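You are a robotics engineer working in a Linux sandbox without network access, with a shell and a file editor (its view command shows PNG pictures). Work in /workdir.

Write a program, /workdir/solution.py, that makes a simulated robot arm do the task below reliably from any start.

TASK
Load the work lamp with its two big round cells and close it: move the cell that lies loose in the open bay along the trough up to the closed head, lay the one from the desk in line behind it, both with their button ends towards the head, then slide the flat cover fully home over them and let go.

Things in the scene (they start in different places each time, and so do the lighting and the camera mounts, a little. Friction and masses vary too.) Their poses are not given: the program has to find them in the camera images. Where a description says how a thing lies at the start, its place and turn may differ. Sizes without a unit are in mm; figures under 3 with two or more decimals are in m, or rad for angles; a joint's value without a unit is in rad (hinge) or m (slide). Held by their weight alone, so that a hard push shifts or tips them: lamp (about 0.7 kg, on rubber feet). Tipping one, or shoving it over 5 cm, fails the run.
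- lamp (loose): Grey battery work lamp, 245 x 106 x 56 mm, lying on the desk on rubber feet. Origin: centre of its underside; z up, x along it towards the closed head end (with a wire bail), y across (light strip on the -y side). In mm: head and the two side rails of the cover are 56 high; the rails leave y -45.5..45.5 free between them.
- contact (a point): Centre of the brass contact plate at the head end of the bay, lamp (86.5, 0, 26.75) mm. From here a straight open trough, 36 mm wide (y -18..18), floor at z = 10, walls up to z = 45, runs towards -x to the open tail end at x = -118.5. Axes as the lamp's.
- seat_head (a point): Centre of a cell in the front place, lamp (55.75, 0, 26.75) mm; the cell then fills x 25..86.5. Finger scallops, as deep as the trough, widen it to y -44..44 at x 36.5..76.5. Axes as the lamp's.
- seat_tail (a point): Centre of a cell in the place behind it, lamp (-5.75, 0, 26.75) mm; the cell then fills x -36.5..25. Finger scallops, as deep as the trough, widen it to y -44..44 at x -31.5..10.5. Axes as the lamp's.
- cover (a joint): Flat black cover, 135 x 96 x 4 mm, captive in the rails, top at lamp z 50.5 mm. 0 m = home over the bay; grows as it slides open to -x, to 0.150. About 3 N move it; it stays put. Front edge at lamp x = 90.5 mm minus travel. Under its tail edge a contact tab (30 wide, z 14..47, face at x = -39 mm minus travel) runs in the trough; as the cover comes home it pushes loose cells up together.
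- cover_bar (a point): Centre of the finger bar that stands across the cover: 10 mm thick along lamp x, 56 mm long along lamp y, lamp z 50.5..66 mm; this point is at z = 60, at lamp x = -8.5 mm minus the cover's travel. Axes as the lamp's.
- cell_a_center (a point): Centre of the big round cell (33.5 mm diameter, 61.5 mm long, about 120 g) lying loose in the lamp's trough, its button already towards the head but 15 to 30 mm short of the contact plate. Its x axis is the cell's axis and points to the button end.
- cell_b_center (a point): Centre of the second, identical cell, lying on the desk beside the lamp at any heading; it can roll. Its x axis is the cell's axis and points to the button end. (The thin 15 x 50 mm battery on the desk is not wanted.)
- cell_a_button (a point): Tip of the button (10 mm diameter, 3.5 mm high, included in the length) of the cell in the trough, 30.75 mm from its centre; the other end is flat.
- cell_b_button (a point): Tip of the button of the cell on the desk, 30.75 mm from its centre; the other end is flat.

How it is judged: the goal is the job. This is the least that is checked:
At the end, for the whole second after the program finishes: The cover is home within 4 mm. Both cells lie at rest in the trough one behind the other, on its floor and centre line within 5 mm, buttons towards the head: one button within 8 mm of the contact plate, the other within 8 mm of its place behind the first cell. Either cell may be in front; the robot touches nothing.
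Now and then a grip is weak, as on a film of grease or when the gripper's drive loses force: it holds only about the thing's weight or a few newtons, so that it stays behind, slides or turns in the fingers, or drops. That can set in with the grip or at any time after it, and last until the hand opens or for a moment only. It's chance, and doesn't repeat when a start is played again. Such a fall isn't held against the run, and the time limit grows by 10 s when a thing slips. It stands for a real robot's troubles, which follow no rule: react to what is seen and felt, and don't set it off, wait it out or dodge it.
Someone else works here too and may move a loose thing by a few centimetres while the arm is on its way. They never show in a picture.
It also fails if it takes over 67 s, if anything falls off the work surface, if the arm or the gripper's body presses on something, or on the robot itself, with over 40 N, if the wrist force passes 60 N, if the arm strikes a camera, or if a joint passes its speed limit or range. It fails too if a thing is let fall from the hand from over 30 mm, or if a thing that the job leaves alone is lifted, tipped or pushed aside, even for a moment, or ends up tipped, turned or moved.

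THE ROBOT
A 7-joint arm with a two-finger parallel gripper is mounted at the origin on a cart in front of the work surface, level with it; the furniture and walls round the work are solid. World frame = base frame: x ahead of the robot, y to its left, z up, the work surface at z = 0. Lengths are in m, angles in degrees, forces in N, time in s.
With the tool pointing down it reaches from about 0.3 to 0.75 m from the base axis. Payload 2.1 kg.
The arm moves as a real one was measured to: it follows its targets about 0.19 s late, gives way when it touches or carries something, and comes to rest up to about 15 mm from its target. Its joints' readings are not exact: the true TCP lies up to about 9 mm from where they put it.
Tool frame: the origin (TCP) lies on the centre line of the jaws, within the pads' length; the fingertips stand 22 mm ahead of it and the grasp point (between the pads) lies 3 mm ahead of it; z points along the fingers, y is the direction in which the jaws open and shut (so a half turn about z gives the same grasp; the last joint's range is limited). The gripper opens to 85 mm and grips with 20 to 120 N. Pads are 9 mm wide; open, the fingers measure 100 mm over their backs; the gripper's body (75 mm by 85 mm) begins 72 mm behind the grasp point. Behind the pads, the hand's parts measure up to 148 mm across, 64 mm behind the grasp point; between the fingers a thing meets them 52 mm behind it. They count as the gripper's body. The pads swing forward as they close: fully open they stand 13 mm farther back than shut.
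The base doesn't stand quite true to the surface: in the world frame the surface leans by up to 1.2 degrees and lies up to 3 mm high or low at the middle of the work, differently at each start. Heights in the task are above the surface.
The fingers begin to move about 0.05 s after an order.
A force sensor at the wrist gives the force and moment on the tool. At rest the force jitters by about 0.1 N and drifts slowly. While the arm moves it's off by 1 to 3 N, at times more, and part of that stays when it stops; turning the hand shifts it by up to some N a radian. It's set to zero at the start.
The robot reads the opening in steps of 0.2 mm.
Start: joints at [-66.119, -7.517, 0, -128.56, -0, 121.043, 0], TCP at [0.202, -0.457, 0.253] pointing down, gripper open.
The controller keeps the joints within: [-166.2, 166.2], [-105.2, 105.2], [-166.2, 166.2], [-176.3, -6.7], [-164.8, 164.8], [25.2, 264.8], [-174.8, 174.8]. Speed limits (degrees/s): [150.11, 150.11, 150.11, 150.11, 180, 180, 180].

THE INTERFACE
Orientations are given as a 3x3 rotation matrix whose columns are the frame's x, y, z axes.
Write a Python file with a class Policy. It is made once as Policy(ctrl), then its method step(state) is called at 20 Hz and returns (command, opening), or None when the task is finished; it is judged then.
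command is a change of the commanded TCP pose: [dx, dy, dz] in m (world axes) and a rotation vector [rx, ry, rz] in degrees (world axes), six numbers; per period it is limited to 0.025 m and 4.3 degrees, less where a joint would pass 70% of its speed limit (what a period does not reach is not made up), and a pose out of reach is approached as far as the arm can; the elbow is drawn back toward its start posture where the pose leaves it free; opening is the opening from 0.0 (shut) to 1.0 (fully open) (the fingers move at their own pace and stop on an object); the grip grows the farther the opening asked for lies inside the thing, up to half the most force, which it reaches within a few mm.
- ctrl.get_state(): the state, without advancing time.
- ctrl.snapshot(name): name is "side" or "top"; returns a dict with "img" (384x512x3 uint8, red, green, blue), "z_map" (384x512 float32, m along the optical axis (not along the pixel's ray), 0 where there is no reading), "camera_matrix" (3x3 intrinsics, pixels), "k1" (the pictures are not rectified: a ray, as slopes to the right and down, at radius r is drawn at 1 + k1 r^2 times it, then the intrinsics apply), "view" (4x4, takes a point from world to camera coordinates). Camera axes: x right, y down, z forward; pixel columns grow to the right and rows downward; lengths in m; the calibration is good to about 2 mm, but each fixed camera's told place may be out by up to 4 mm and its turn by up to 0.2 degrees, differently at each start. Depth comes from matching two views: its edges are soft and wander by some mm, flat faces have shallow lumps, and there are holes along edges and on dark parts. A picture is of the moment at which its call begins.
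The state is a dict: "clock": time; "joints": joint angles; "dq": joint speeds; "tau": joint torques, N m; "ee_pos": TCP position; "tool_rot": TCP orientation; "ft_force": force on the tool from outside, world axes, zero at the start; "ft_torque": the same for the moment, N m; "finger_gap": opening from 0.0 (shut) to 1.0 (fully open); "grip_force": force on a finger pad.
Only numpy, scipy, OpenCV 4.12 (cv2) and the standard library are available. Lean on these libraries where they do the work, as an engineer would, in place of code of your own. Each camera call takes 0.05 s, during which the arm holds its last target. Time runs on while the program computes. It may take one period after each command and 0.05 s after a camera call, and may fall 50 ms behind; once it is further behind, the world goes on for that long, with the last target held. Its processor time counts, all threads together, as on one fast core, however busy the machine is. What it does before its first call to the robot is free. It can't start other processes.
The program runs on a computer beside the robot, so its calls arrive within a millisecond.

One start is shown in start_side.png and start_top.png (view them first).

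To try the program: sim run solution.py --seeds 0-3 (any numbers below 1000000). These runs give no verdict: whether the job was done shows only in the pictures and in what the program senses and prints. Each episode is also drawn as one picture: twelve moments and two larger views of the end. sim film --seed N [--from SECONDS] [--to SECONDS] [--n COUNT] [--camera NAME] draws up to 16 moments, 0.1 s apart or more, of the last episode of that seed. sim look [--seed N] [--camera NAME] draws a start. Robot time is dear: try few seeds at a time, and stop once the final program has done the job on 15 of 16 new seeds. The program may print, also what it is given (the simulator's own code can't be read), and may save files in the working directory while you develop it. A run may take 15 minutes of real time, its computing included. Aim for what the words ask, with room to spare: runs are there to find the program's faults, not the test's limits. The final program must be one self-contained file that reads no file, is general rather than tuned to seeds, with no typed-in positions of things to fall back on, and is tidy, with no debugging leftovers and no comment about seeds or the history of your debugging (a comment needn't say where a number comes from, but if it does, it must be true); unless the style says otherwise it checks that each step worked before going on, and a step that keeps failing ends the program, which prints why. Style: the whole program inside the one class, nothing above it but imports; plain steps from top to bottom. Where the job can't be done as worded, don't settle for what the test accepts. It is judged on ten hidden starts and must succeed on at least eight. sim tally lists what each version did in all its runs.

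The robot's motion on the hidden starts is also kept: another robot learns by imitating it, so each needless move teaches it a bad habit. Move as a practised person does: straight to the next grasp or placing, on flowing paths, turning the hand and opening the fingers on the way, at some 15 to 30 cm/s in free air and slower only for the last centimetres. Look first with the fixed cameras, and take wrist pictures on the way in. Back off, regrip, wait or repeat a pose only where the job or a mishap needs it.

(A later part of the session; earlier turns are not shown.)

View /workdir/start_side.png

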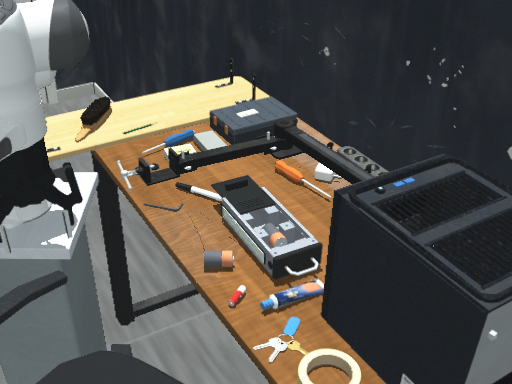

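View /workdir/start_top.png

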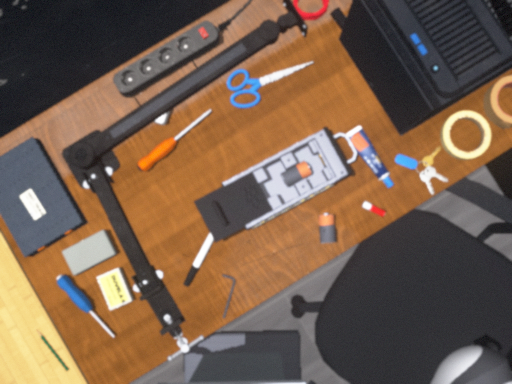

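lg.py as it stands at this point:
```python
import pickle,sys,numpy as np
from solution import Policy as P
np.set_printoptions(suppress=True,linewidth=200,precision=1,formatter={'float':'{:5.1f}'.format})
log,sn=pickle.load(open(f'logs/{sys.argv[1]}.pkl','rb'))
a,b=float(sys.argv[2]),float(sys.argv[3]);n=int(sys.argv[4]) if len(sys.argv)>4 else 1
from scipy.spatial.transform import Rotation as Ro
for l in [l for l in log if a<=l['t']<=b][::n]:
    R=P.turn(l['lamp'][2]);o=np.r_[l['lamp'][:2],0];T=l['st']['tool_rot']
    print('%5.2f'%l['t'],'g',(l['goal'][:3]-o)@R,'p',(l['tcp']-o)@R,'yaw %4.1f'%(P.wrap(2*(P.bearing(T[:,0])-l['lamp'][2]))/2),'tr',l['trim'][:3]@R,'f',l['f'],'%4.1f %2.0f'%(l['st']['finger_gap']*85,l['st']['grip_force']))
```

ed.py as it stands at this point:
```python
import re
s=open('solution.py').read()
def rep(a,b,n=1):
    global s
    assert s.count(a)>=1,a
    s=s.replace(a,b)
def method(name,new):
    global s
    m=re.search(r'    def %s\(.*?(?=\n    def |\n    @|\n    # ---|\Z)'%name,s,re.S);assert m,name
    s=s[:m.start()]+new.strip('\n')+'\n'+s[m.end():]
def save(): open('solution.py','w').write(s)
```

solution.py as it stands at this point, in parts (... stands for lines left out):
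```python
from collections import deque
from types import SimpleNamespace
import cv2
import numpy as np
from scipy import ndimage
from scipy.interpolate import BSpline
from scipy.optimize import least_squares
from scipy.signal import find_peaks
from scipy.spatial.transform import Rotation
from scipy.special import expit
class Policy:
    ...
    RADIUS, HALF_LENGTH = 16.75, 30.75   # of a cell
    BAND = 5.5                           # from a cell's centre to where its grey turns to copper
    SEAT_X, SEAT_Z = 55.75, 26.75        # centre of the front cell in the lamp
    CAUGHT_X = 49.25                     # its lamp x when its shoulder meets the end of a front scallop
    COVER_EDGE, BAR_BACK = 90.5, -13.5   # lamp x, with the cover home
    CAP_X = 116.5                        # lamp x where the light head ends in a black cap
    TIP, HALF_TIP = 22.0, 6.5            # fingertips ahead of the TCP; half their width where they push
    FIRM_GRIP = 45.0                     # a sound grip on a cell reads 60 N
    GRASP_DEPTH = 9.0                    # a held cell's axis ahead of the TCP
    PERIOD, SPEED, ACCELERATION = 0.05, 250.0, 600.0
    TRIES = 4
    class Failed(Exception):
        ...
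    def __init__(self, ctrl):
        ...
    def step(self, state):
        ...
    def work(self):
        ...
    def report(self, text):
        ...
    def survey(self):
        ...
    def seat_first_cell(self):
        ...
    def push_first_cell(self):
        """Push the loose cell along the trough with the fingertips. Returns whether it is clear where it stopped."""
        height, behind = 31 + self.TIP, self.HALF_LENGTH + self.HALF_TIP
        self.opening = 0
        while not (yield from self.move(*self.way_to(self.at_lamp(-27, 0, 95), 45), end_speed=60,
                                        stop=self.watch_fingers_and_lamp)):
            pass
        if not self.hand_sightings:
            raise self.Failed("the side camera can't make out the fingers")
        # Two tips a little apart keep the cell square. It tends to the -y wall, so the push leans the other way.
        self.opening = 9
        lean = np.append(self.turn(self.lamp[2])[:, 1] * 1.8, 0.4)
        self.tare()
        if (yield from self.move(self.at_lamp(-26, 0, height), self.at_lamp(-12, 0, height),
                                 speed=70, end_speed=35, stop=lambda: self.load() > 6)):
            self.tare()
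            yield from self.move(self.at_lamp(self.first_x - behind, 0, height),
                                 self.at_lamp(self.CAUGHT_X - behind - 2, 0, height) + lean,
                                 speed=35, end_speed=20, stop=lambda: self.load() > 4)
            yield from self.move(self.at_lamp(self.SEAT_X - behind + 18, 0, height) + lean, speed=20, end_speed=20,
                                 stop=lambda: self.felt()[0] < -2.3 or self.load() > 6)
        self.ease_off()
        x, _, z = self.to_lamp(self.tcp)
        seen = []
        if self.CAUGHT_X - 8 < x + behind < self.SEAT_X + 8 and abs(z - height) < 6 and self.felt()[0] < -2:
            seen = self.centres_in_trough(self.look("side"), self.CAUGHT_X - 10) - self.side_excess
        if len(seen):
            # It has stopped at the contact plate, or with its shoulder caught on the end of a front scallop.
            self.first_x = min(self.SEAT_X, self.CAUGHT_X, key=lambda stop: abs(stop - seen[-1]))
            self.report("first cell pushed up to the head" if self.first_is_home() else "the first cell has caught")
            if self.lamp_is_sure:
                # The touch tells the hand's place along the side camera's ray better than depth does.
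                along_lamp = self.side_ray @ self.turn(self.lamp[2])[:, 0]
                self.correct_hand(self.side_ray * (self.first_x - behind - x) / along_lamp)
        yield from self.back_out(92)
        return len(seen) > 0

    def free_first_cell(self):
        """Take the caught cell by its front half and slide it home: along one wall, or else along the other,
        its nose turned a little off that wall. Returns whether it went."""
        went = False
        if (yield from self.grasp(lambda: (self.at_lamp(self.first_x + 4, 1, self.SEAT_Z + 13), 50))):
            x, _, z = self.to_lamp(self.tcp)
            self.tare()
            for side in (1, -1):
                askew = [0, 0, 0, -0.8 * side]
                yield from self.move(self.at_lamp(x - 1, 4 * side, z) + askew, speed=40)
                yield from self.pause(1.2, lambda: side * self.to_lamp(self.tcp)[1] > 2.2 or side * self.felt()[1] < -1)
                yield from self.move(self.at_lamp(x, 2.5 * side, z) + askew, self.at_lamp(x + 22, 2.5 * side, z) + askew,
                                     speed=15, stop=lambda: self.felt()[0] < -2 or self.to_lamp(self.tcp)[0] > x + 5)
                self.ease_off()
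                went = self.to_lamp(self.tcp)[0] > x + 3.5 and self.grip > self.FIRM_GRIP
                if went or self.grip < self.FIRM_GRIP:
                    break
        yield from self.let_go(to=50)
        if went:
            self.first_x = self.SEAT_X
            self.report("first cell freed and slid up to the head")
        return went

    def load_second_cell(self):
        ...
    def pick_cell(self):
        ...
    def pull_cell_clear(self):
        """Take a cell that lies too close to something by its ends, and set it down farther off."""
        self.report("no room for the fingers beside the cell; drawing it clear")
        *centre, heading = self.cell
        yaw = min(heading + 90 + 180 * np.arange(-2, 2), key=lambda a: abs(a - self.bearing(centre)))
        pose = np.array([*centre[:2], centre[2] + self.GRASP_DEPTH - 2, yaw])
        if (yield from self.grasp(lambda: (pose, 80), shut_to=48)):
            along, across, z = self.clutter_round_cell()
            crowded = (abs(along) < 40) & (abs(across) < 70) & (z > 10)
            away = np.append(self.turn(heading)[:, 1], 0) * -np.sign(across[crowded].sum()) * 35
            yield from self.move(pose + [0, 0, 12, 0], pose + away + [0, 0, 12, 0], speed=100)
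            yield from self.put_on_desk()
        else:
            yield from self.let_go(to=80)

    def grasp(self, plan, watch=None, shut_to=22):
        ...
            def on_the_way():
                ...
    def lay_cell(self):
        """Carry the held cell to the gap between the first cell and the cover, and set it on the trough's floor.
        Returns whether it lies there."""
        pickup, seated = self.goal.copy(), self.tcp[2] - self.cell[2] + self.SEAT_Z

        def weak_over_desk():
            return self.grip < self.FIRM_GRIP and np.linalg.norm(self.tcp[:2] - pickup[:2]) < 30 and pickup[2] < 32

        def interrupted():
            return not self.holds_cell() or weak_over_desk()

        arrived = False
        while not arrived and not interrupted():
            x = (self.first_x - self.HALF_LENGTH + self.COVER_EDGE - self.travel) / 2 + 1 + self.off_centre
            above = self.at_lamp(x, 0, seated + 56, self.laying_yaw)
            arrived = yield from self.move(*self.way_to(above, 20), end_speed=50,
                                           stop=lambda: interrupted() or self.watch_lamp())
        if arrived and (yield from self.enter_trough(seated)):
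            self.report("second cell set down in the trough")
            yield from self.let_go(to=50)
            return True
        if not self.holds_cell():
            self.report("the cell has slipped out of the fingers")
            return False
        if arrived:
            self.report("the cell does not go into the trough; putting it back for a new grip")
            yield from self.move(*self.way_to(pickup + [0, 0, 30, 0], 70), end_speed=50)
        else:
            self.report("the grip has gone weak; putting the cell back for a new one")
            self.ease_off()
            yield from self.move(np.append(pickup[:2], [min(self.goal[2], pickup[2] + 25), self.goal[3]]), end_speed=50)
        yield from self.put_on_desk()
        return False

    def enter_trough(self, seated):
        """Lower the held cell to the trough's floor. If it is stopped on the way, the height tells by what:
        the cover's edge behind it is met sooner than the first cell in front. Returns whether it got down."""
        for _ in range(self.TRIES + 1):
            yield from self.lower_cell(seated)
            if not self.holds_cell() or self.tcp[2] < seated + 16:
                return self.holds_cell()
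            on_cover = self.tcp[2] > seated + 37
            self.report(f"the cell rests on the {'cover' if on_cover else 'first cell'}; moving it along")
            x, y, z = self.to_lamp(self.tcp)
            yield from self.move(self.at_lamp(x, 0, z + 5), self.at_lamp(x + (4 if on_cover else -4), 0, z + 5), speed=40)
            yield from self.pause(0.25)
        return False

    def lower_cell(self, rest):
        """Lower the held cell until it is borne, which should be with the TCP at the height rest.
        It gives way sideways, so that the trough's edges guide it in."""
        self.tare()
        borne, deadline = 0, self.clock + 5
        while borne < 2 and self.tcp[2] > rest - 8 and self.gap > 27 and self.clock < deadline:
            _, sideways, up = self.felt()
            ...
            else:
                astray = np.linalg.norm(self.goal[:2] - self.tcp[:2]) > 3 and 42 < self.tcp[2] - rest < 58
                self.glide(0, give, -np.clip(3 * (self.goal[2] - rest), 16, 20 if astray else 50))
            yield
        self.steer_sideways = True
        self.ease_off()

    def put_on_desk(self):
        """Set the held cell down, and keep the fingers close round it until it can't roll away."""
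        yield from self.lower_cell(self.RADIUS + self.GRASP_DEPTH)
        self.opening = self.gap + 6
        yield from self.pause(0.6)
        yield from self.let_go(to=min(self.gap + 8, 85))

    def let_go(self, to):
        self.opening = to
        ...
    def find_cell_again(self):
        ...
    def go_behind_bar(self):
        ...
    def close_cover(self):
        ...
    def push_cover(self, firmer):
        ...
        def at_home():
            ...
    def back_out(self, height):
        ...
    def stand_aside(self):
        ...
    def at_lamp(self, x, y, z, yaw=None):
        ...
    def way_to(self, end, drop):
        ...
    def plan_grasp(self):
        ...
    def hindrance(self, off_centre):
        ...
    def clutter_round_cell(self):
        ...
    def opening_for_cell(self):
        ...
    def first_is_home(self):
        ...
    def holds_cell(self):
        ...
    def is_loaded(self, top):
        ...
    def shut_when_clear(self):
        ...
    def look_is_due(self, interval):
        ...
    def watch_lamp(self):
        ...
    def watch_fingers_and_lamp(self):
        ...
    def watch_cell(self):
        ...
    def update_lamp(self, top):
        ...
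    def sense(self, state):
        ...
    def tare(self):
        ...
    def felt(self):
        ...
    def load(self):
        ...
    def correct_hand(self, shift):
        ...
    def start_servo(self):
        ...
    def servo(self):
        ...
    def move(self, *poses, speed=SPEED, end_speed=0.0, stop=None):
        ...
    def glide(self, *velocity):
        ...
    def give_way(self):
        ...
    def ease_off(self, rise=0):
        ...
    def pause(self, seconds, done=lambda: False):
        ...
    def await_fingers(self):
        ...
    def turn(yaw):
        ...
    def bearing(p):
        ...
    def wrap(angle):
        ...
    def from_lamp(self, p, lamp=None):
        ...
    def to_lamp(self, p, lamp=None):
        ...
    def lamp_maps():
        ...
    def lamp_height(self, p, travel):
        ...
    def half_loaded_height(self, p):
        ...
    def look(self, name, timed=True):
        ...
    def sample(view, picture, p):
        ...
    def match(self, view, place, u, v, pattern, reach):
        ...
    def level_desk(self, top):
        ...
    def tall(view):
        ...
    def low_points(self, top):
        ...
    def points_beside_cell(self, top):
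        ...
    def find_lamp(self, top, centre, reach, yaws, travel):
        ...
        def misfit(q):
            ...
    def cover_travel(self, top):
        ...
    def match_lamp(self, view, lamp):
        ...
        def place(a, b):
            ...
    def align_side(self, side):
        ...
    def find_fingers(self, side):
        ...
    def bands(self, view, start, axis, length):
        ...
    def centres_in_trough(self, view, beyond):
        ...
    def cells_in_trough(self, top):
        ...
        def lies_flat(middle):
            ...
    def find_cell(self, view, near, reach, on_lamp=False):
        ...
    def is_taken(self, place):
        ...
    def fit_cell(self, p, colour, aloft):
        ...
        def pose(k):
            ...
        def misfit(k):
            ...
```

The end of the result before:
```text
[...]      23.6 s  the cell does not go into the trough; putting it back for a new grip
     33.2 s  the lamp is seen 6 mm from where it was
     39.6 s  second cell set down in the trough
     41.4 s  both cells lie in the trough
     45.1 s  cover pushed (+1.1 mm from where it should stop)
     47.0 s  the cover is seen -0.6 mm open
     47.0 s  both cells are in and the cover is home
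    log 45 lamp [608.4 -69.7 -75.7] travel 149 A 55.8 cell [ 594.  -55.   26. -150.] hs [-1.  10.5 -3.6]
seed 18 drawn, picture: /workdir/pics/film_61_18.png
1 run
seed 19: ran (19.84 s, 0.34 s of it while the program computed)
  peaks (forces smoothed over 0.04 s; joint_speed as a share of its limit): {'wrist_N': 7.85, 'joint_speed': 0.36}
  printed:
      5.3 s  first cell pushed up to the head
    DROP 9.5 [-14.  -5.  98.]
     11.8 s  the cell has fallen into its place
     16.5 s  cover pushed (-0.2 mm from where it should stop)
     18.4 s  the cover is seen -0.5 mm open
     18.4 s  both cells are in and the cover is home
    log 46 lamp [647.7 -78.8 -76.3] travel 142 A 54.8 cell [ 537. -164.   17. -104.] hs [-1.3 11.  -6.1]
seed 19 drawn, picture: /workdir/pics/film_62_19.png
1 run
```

```bash
cd /workdir && python lg.py 45 14.6 20.5 3; python lg.py 45 23.4 40 6; sim film --seed 18 --from 16 --to 40 --n 16 --camera top
```

```text
14.62 g [-14.0  -1.0  76.4] p [-18.1  -3.4  86.0] yaw -77.5 tr [  2.1   0.3  -1.8] f [ -1.5  -0.2  -0.8] 46.0  0
14.78 g [-14.0  -1.0  65.9] p [-16.4  -1.7  70.7] yaw -79.2 tr [  3.5   1.3   2.0] f [ -0.1  -0.5  -1.7] 46.0  0
14.93 g [-14.0  -1.0  55.4] p [-15.2  -1.6  64.6] yaw -79.9 tr [  4.0   1.8   4.0] f [ -0.1  -0.3  -1.4] 46.0  0
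15.07 g [-14.0  -1.0  44.9] p [-14.0  -0.9  60.6] yaw -80.2 tr [  3.9   1.6   3.0] f [  0.1  -0.2  -0.2] 46.0  0
15.22 g [-14.1  -1.0  35.9] p [-13.6  -0.2  52.9] yaw -80.2 tr [  3.8   1.2   1.8] f [  0.1  -0.3  -0.3] 46.0  0
15.38 g [-14.1  -1.0  34.9] p [-13.6  -0.0  41.6] yaw -80.0 tr [  3.7   0.8   1.4] f [  0.2  -0.4  -1.2] 46.0  0
15.53 g [-14.1  -1.0  34.9] p [-13.9  -0.5  34.3] yaw -79.9 tr [  3.6   0.7   2.1] f [ -0.6  -0.0  -1.3] 46.0  0
15.68 g [-14.1  -1.0  34.9] p [-13.6   0.5  34.5] yaw -79.8 tr [  3.4   0.1   2.0] f [ -0.8   0.0  -1.3] 30.0 60
15.88 g [-14.1  -1.0  40.9] p [-13.7   0.9  34.6] yaw -79.8 tr [  3.3  -0.9   1.9] f [ -0.7  -0.4  -1.7] 30.0 60
16.02 g [-14.1  -1.0  58.9] p [-13.7   1.0  34.8] yaw -79.7 tr [  3.2  -1.8   2.3] f [ -0.7  -0.5  -2.3] 30.0 60
16.18 g [-14.1  -1.0  83.4] p [-13.6   3.0  41.8] yaw -79.7 tr [  3.0  -3.1   4.5] f [ -1.9   0.3  -4.2] 30.0 60
16.38 g [-14.3  -1.0  98.6] p [-12.8   3.4  74.7] yaw -79.7 tr [  2.8  -4.3   5.5] f [  0.9   0.1  -1.5] 30.0 60
16.52 g [-15.4  -0.9 105.4] p [-12.6   2.1  97.3] yaw -79.6 tr [  2.1  -5.5   3.6] f [  0.2   1.4  -1.2] 30.0 60
16.73 g [-17.8  -0.7 110.1] p [-14.2  -2.2 107.7] yaw -74.5 tr [  1.9  -5.0   2.1] f [  0.1  -0.1  -2.1] 30.0 60
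16.88 g [-19.7  -0.6 111.3] p [-17.2  -3.5 107.2] yaw -67.7 tr [  2.0  -4.2   2.7] f [  0.4  -0.2  -2.4] 30.0 60
17.07 g [-22.2  -0.4 111.4] p [-22.0  -2.4 107.0] yaw -56.8 tr [  2.5  -3.9   3.4] f [ -0.1   0.5  -2.4] 30.0 60
17.23 g [-24.1  -0.3 110.3] p [-22.8  -2.2 107.7] yaw -43.4 tr [  2.9  -3.6   4.3] f [ -0.3   0.6  -2.0] 30.0 60
17.38 g [-26.0  -0.2 107.5] p [-24.1  -1.8 108.0] yaw -32.4 tr [  3.1  -3.2   4.9] f [ -0.1   1.2  -1.7] 30.0 60
17.57 g [-27.8  -0.0  99.6] p [-26.5  -1.5 108.2] yaw -17.5 tr [  3.2  -3.0   5.0] f [ -1.1   0.6  -2.0] 30.0 60
17.73 g [-28.1   0.0  91.5] p [-27.7  -1.9 106.5] yaw -8.0 tr [  3.4  -2.6   4.2] f [ -0.5   1.0  -1.7] 30.0 60
17.88 g [-28.1   0.0  84.0] p [-29.1  -4.4  99.3] yaw -2.4 tr [  3.7  -1.1   2.7] f [  0.3   0.8   0.0] 30.0 60
18.02 g [-28.1   0.0  79.5] p [-29.8  -6.5  89.6] yaw -0.3 tr [  4.3   2.0   2.1] f [  1.1   0.5  -0.5] 30.0 60
18.18 g [-28.1   0.0  76.5] p [-29.7  -5.9  80.8] yaw  0.8 tr [  4.9   4.1   2.7] f [  0.3   0.8   0.1] 30.0 60
18.32 g [-28.1   0.0  72.0] p [-29.2  -3.1  76.6] yaw  1.1 tr [  5.2   5.0   3.2] f [  0.5   0.3  -0.4] 30.0 60
18.48 g [-28.1   0.0  64.5] p [-28.6  -0.1  74.5] yaw  1.2 tr [  5.3   4.6   3.0] f [  0.4   0.7   0.1] 30.0 60
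18.62 g [-28.1   0.0  57.0] p [-28.0   1.3  68.8] yaw  1.2 tr [  5.2   4.0   2.8] f [  0.5   0.6   0.2] 30.0 60
18.77 g [-27.6   0.5  64.8] p [-27.6   2.0  64.8] yaw  1.3 tr [  5.0   3.8   1.7] f [ -1.9  -6.6  10.9] 30.0 67
18.93 g [-27.7   1.2  65.2] p [-27.7   1.7  65.2] yaw  1.3 tr [  4.9   3.8  -2.5] f [ -1.3  -2.2   4.3] 30.0 63
19.07 g [-28.4   0.6  68.3] p [-27.8   1.6  65.0] yaw  1.4 tr [  4.8   2.5  -2.4] f [ -1.3  -1.7   6.9] 30.0 65
19.23 g [-31.8   0.0  70.1] p [-27.8   1.7  65.3] yaw  1.2 tr [  4.7   2.1  -1.7] f [ -1.3  -1.5   3.7] 30.0 63
19.38 g [-31.8   0.0  70.1] p [-28.1   1.5  65.4] yaw  0.9 tr [  3.9   1.6   0.1] f [  0.3  -0.5   2.7] 30.0 62
19.52 g [-31.8   0.0  67.6] p [-28.3   1.5  65.5] yaw  0.7 tr [  2.1   1.0   2.1] f [  0.2   0.3  -0.8] 30.0 61
19.68 g [-31.8   0.0  60.1] p [-28.5   1.5  65.4] yaw  0.5 tr [  0.5   0.5   3.7] f [  0.4  -1.0   1.5] 30.0 63
19.82 g [-28.5   1.4  65.3] p [-28.5   1.6  65.3] yaw  0.3 tr [ -0.8   0.3   2.8] f [  0.0  -1.9   3.5] 30.0 64
19.98 g [-28.6   1.1  62.7] p [-28.5   1.7  65.4] yaw  0.3 tr [ -2.2   0.3  -1.0] f [ -0.8  -1.8   1.9] 30.0 63
20.12 g [-28.5   1.5  65.2] p [-28.5   1.5  65.2] yaw  0.3 tr [ -2.3  -0.3  -1.9] f [ -0.5  -1.6   5.4] 30.0 65
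20.27 g [-30.6   0.1  69.7] p [-28.5   1.6  65.3] yaw  0.3 tr [ -2.2  -0.5  -4.0] f [ -0.8  -1.9   4.2] 30.0 64
20.43 g [-32.5  -0.0  70.1] p [-28.7   1.3  65.4] yaw  0.2 tr [ -2.3  -0.7  -3.9] f [  0.8   0.7   1.6] 30.0 63
23.43 g [-41.7  -0.0  70.2] p [-37.8  -0.1  65.5] yaw -0.0 tr [-14.2  -3.2  -8.0] f [  1.7  -0.3   1.4] 30.0 64
23.73 g [-41.5  -0.0  85.0] p [-40.2   0.0  65.7] yaw  0.1 tr [-16.7  -3.1  -4.2] f [  0.6   0.0  -2.3] 30.0 61
24.02 g [-36.9  -0.2 123.9] p [-48.3  -3.5  84.0] yaw -1.4 tr [-13.7  -1.6   1.9] f [ -3.2  -0.8  -5.1] 30.0 60
24.32 g [-29.6  -0.4 134.6] p [-46.7  -5.6 128.1] yaw -16.4 tr [ -9.3   0.2   2.9] f [ -4.7  -1.5  -3.1] 30.0 60
24.62 g [-22.2  -0.7 131.1] p [-35.0  -8.8 134.6] yaw -37.3 tr [ -6.0   2.9   2.9] f [ -3.9  -1.7  -4.1] 30.0 60
24.93 g [-15.6  -1.0 103.5] p [-25.4  -5.5 128.7] yaw -58.9 tr [ -3.6   5.5   2.5] f [ -4.1  -1.3  -4.2] 30.0 60
25.23 g [-14.1  -1.0  65.6] p [-17.9  -1.7  89.1] yaw -75.5 tr [ -2.0   5.9   3.0] f [ -3.2  -1.5  -3.4] 30.0 60
25.52 g [-14.1  -1.0  52.4] p [-16.3  -0.7  57.7] yaw -79.6 tr [  0.0   5.9   7.1] f [ -3.1  -1.2   1.0] 30.0 60
25.82 g [-14.1  -1.0  37.8] p [-17.2   3.2  54.6] yaw -80.4 tr [  2.4   3.8   2.3] f [ -3.8  -1.6   2.9] 30.0 60
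26.12 g [-14.1  -1.8  30.3] p [-17.7   2.7  35.3] yaw -80.4 tr [  5.7   2.9   1.6] f [ -5.4  -1.6   1.1] 30.0 60
26.43 g [-17.5   1.6  34.2] p [-17.5   3.1  34.2] yaw -80.6 tr [  7.8   2.9  -1.0] f [ -5.0  -4.7   7.1] 30.0 61
26.73 g [-17.6   1.6  34.2] p [-17.6   3.1  34.2] yaw -80.6 tr [  6.9   2.9  -0.7] f [ -4.7  -5.4   7.6] 30.0 61
27.02 g [-17.7   1.5  34.1] p [-17.7   3.0  34.1] yaw -80.4 tr [  6.6   2.9  -0.7] f [ -4.3  -5.5   7.5] 30.0 61
27.32 g [-17.8   1.5  34.1] p [-17.8   3.0  34.1] yaw -80.2 tr [  6.3   2.9  -0.7] f [ -3.7  -5.5   7.5] 30.0 61
27.62 g [-18.1   1.5  34.1] p [-18.1   3.0  34.1] yaw -79.9 tr [  6.0   2.9  -0.7] f [ -3.5  -5.0   7.2] 30.0 61
27.93 g [-18.4   1.6  34.1] p [-18.4   3.1  34.1] yaw -79.4 tr [  5.7   2.9  -0.7] f [ -3.4  -5.2   7.3] 30.0 61
28.23 g [-18.6   1.6  34.1] p [-18.6   3.1  34.1] yaw -79.2 tr [  5.4   2.9  -0.7] f [ -3.2  -5.2   7.4] 30.0 61
28.52 g [-18.7   1.6  34.1] p [-18.7   3.1  34.1] yaw -79.0 tr [  5.0   2.9  -0.7] f [ -3.1  -5.1   7.2] 30.0 61
28.82 g [-18.7   1.6  34.1] p [-18.7   3.1  34.1] yaw -78.9 tr [  4.6   2.9  -0.7] f [ -3.0  -5.0   7.2] 30.0 61
29.12 g [-18.8   1.6  34.1] p [-18.8   3.1  34.1] yaw -78.9 tr [  4.2   2.9  -0.7] f [ -2.8  -5.2   7.0] 30.0 61
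29.43 g [-18.8   1.7  34.1] p [-18.8   3.2  34.1] yaw -79.0 tr [  3.8   2.9  -0.7] f [ -2.6  -5.0   6.9] 30.0 61
29.73 g [-18.8   1.7  34.1] p [-18.8   3.2  34.1] yaw -79.1 tr [  3.3   2.9  -0.7] f [ -2.6  -5.0   7.0] 30.0 61
30.02 g [-18.8   1.7  34.1] p [-18.8   3.2  34.1] yaw -79.2 tr [  2.9   2.9  -0.7] f [ -2.2  -4.8   6.9] 30.0 61
30.32 g [-18.9   3.2  34.1] p [-18.9   3.2  34.1] yaw -79.3 tr [  2.4   1.9  -0.7] f [ -2.1  -5.0   6.9] 30.0 61
30.62 g [-18.9   3.2  34.1] p [-18.5   5.9  33.3] yaw -79.3 tr [  1.8  -1.4  -0.0] f [ -0.7  -1.4   1.0] 35.9  0
30.93 g [-18.9   3.2  34.1] p [-18.4   5.8  33.2] yaw -79.4 tr [  1.6  -3.3   0.6] f [ -0.7  -0.8   1.1] 35.9  0
31.23 g [-18.8   3.9  56.6] p [-18.3   4.6  32.6] yaw -79.4 tr [  1.4  -4.4   2.6] f [ -0.5  -0.5   0.5] 46.0  0
31.52 g [-18.6   5.4 100.9] p [-17.4   6.3  65.8] yaw -79.4 tr [  0.5  -5.5   5.6] f [ -1.1  -0.4   1.3] 46.0  0
31.82 g [-18.9   4.5 113.9] p [-19.4   5.6 113.3] yaw -79.4 tr [  0.8  -6.1  -0.9] f [ -0.9  -0.8   1.7] 46.0  0
32.12 g [-32.6 -35.3 145.4] p [-21.7  -3.0 117.4] yaw -79.4 tr [  2.0  -3.2   1.4] f [ -0.6   1.0  -0.0] 46.0  0
32.42 g [-56.8 -106.0 150.0] p [-36.9 -48.5 144.4] yaw -79.5 tr [  1.7  -4.2   3.3] f [ -0.7  -0.1   1.9] 46.0  0
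32.73 g [-75.6 -160.7 150.0] p [-64.5 -126.5 149.8] yaw -79.5 tr [  2.0  -3.4   3.5] f [ -0.5   0.0   0.3] 46.0  0
33.02 g [-78.8 -170.1 150.0] p [-80.8 -171.1 151.6] yaw -79.4 tr [  4.0  -0.5   2.9] f [ -0.1  -2.0   1.2] 46.0  0
33.48 g [-70.7 -164.4 149.2] p [-73.9 -173.0 152.8] yaw -79.4 tr [  5.8   2.1  -0.3] f [ -0.8  -0.8   0.9] 46.0  0
33.77 g [-54.8 -118.4 141.2] p [-68.9 -159.0 151.1] yaw -79.1 tr [  6.3   3.0  -2.3] f [ -1.3  -1.1   0.6] 46.0  0
34.08 g [-31.2 -50.0 122.9] p [-47.6 -98.4 144.7] yaw -78.7 tr [  5.9   2.1  -4.5] f [ -0.9  -0.6   1.4] 46.0  0
34.38 g [-14.9  -3.0  89.4] p [-23.7 -30.0 115.7] yaw -77.2 tr [  5.2   0.3  -5.5] f [ -0.7   0.0   1.3] 46.0  0
34.67 g [-14.3  -1.2  66.5] p [-14.0  -4.3  72.2] yaw -76.0 tr [  4.9   1.7   0.0] f [ -0.6  -1.0  -1.4] 46.0  0
34.98 g [-14.3  -1.3  45.5] p [-13.2  -0.8  58.4] yaw -75.3 tr [  4.1   2.3   3.7] f [ -0.4  -0.8  -0.2] 46.0  0
35.27 g [-14.3  -1.3  35.5] p [-13.1   0.3  43.2] yaw -74.8 tr [  3.2   1.1   1.4] f [ -0.8  -1.1  -0.3] 46.0  0
35.58 g [-14.3  -1.3  35.5] p [-12.8   0.2  35.4] yaw -74.6 tr [  2.0   0.3   1.7] f [ -0.3  -2.8  -1.0] 30.0 61
35.92 g [-14.3  -1.3  59.5] p [-12.7   0.2  35.4] yaw -74.6 tr [  0.4  -0.9   2.1] f [ -0.4  -1.2  -2.1] 30.0 61
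36.27 g [-14.5  -1.3  99.1] p [-12.2   1.3  74.2] yaw -74.5 tr [ -0.8  -2.1   5.9] f [ -0.9  -0.6  -0.1] 30.0 61
36.62 g [-17.3  -0.9 110.4] p [-16.5  -0.8 108.8] yaw -68.3 tr [ -0.9  -3.6   2.2] f [ -0.4  -0.7  -1.0] 30.0 61
36.98 g [-20.7  -0.5 111.1] p [-20.9  -2.6 107.6] yaw -50.7 tr [  0.1  -2.7   3.4] f [ -0.7  -0.3  -1.4] 30.0 61
37.27 g [-23.6  -0.1 105.4] p [-24.2  -1.7 108.1] yaw -26.8 tr [  1.2  -2.1   4.8] f [  0.5   0.3  -1.5] 30.0 61
37.62 g [-24.6  -0.0  89.0] p [-26.9  -2.8 104.0] yaw -4.6 tr [  2.6  -1.2   3.2] f [ -0.5  -0.6   0.2] 30.0 61
37.92 g [-24.6  -0.0  78.5] p [-27.3  -6.4  85.1] yaw  0.5 tr [  4.9   4.2   2.5] f [ -0.4  -0.9  -1.2] 30.0 61
38.23 g [-24.6  -0.0  68.0] p [-25.0  -0.4  76.2] yaw  1.3 tr [  5.4   4.9   3.1] f [  0.2   0.3  -0.1] 30.0 61
38.52 g [-24.6  -0.0  53.0] p [-24.1   1.9  64.0] yaw  1.5 tr [  5.1   3.4   3.3] f [  0.1  -0.0  -0.4] 30.0 61
38.83 g [-24.6  -0.0  42.1] p [-22.4   1.2  49.2] yaw  1.3 tr [  3.7   2.4   3.9] f [  0.9  -0.2   0.1] 30.0 61
39.12 g [-24.6  -0.0  37.1] p [-21.6   1.2  42.8] yaw  0.7 tr [  1.1   1.5   2.1] f [  1.2  -1.1   0.8] 30.0 61
39.42 g [-24.6  -0.3  32.3] p [-21.5   1.1  38.1] yaw  0.3 tr [ -1.7   1.1   0.3] f [  2.1  -1.7   2.2] 30.0 62
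39.73 g [-21.6   1.1  36.8] p [-21.5   3.1  34.3] yaw  0.2 tr [ -4.4  -0.6  -1.6] f [  2.9   2.2   0.1] 43.3  1
picture: /workdir/pics/part_0_18.png
```

```bash
cd /workdir && python - <<'E'
from ed import *
rep("""            x = (self.first_x - self.HALF_LENGTH + self.COVER_EDGE - self.travel) / 2 + 1 + self.off_centre
            above = self.at_lamp(x, 0, seated + 56, self.laying_yaw)
""","""            # The cell must clear the cover and the first cell, the fingers the ends of their scallops.
            rearmost = max(self.COVER_EDGE - self.travel + self.HALF_LENGTH + self.off_centre, self.SCALLOP[0] + 6)
            foremost = min(self.first_x - 2 * self.HALF_LENGTH + self.off_centre, self.SCALLOP[1] - 6)
            above = self.at_lamp((rearmost + foremost) / 2 + 0.5, 0, seated + 56, self.laying_yaw)
""")
rep("    CAP_X = ","    SCALLOP = (-31.5, 10.5)              # lamp x of the ends of the rear finger scallops\n    CAP_X = ")
method("enter_trough",'''
    def enter_trough(self, seated):
        """Lower the held cell to the trough's floor. If it is stopped on the way, the height tells by what:
        the cover's edge behind it is met sooner than the first cell in front. Returns whether it got down."""
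        for _ in range(self.TRIES + 1):
            yield from self.lower_cell(seated)
            if not self.holds_cell() or self.tcp[2] < seated + 16:
                return self.holds_cell()
            x, _, z = self.to_lamp(self.tcp)
            too_far_back = z > seated + 37 or x < self.SCALLOP[0] + 10
            self.report(f"the cell does not go down; moving it {'forward' if too_far_back else 'back'}")
            beside = self.at_lamp(x + (4 if too_far_back else -4), 0, z + 7)
            yield from self.move(self.at_lamp(x, 0, z + 7), beside, speed=60)
            yield from self.pause(0.9, lambda: np.linalg.norm(beside[:3] - self.tcp) < 2)
        return False
''')
rep("""                self.ease_off()
                self.glide(0, 2 * give, 0)""","""                self.ease_off(rise=(up - 3) / 2)
                self.glide(0, 2 * give, 0)""")
rep("""    def put_on_desk(self):
        \"\"\"Set the held cell down, and keep the fingers close round it until it can't roll away.\"\"\"
        yield from self.lower_cell(self.RADIUS + self.GRASP_DEPTH)
""","""    def put_down(self, rest):
        \"\"\"Set the held cell down, and keep the fingers close round it until it lies still.\"\"\"
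        yield from self.lower_cell(rest)
""")
rep("""speed=100)
            yield from self.put_on_desk()""","""speed=100)
            yield from self.put_down(pose[2])""")
rep("yield from self.put_on_desk()","yield from self.put_down(pickup[2])")
save()
E
run(){ cat solution.py devtail.py > dev$1.py; sed "s/COND/$3/" exp.py >> dev$1.py; sim run dev$1.py --seeds $2 | grep -v fingers; }
run C 18,20,21 "y>-42 and z>60"
```

```text
seed 18: ran (36.52 s, 0.42 s of it while the program computed)
  peaks (forces smoothed over 0.04 s; joint_speed as a share of its limit): {'wrist_N': 6.76, 'joint_speed': 0.44}
  printed:
      5.4 s  first cell pushed up to the head
      8.3 s  the grip has gone weak; putting the cell back for a new one
     12.4 s  the grip has gone weak; putting the cell back for a new one
    DROP 19.4 [-22. -40. 111.]
     27.7 s  second cell set down in the trough
     29.5 s  both cells lie in the trough
     33.1 s  cover pushed (+0.3 mm from where it should stop)
     35.0 s  the cover is seen -0.6 mm open
     35.0 s  both cells are in and the cover is home
    log 48 lamp [608.4 -69.7 -75.7] travel 149 A 55.2 cell [ 594.  -62.   27. -156.] hs [-0.5 11.  -3.8]
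seed 20: ran (19.69 s, 0.39 s of it while the program computed)
  peaks (forces smoothed over 0.04 s; joint_speed as a share of its limit): {'wrist_N': 7.2, 'joint_speed': 0.33}
  printed:
      5.1 s  first cell pushed up to the head
    DROP 9.9 [-12. -36. 111.]
     11.8 s  the cell has fallen into its place
     16.4 s  cover pushed (+0.7 mm from where it should stop)
     18.2 s  the cover is seen -0.1 mm open
     18.2 s  both cells are in and the cover is home
    log 47 lamp [ 547.9 -112.2  -63.9] travel 143 A 54.2 cell [ 422. -172.   17. -132.] hs [-2.1  0.1  0.5]
seed 21: ran (67.47 s, 0.47 s of it while the program computed)
  peaks (forces smoothed over 0.04 s; joint_speed as a share of its limit): {'wrist_N': 11.02, 'joint_speed': 0.46}
  printed:
      5.2 s  first cell pushed up to the head
    DROP 10.7 [ -6. -42. 110.]
     18.4 s  the cell does not go down; moving it forward
     20.0 s  the cell does not go down; moving it back
     21.8 s  the cell does not go down; moving it forward
     23.6 s  the cell does not go down; moving it back
     25.2 s  the cell does not go down; moving it forward
     26.3 s  the cell does not go into the trough; putting it back for a new grip
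     36.2 s  the lamp is seen 4 mm from where it was
     41.8 s  the cell does not go down; moving it forward
     43.4 s  the cell does not go down; moving it back
     45.7 s  second cell set down in the trough
     47.4 s  both cells lie in the trough
     51.2 s  cover pushed (+1.5 mm from where it should stop)
     53.1 s  the lamp is seen 14 mm from where it was
     53.1 s  the cover is seen 8.5 mm open
     55.2 s  cover pushed (-5.8 mm from where it should stop)
     57.0 s  the cover is seen 8.8 mm open
     59.6 s  cover pushed (+5.2 mm from where it should stop)
     61.5 s  the lamp is seen 18 mm from where it was
     61.5 s  the cover is seen 9.2 mm open
     64.1 s  cover pushed (+5.6 mm from where it should stop)
     66.0 s  the lamp is seen 18 mm from where it was
     66.0 s  the cover is seen 9.5 mm open
    Stopped at 66.0 s: the cover won't go home
    log 49 lamp [581.6 -60.  -75.6] travel 144 A 54.5 cell [591. -53.  25.   9.] hs [ 2.2 11.3  5.1]
seed 18 drawn, picture: /workdir/pics/film_65_18.png
seed 20 drawn, picture: /workdir/pics/film_65_20.png
seed 21 drawn, picture: /workdir/pics/film_65_21.png
3 run
```

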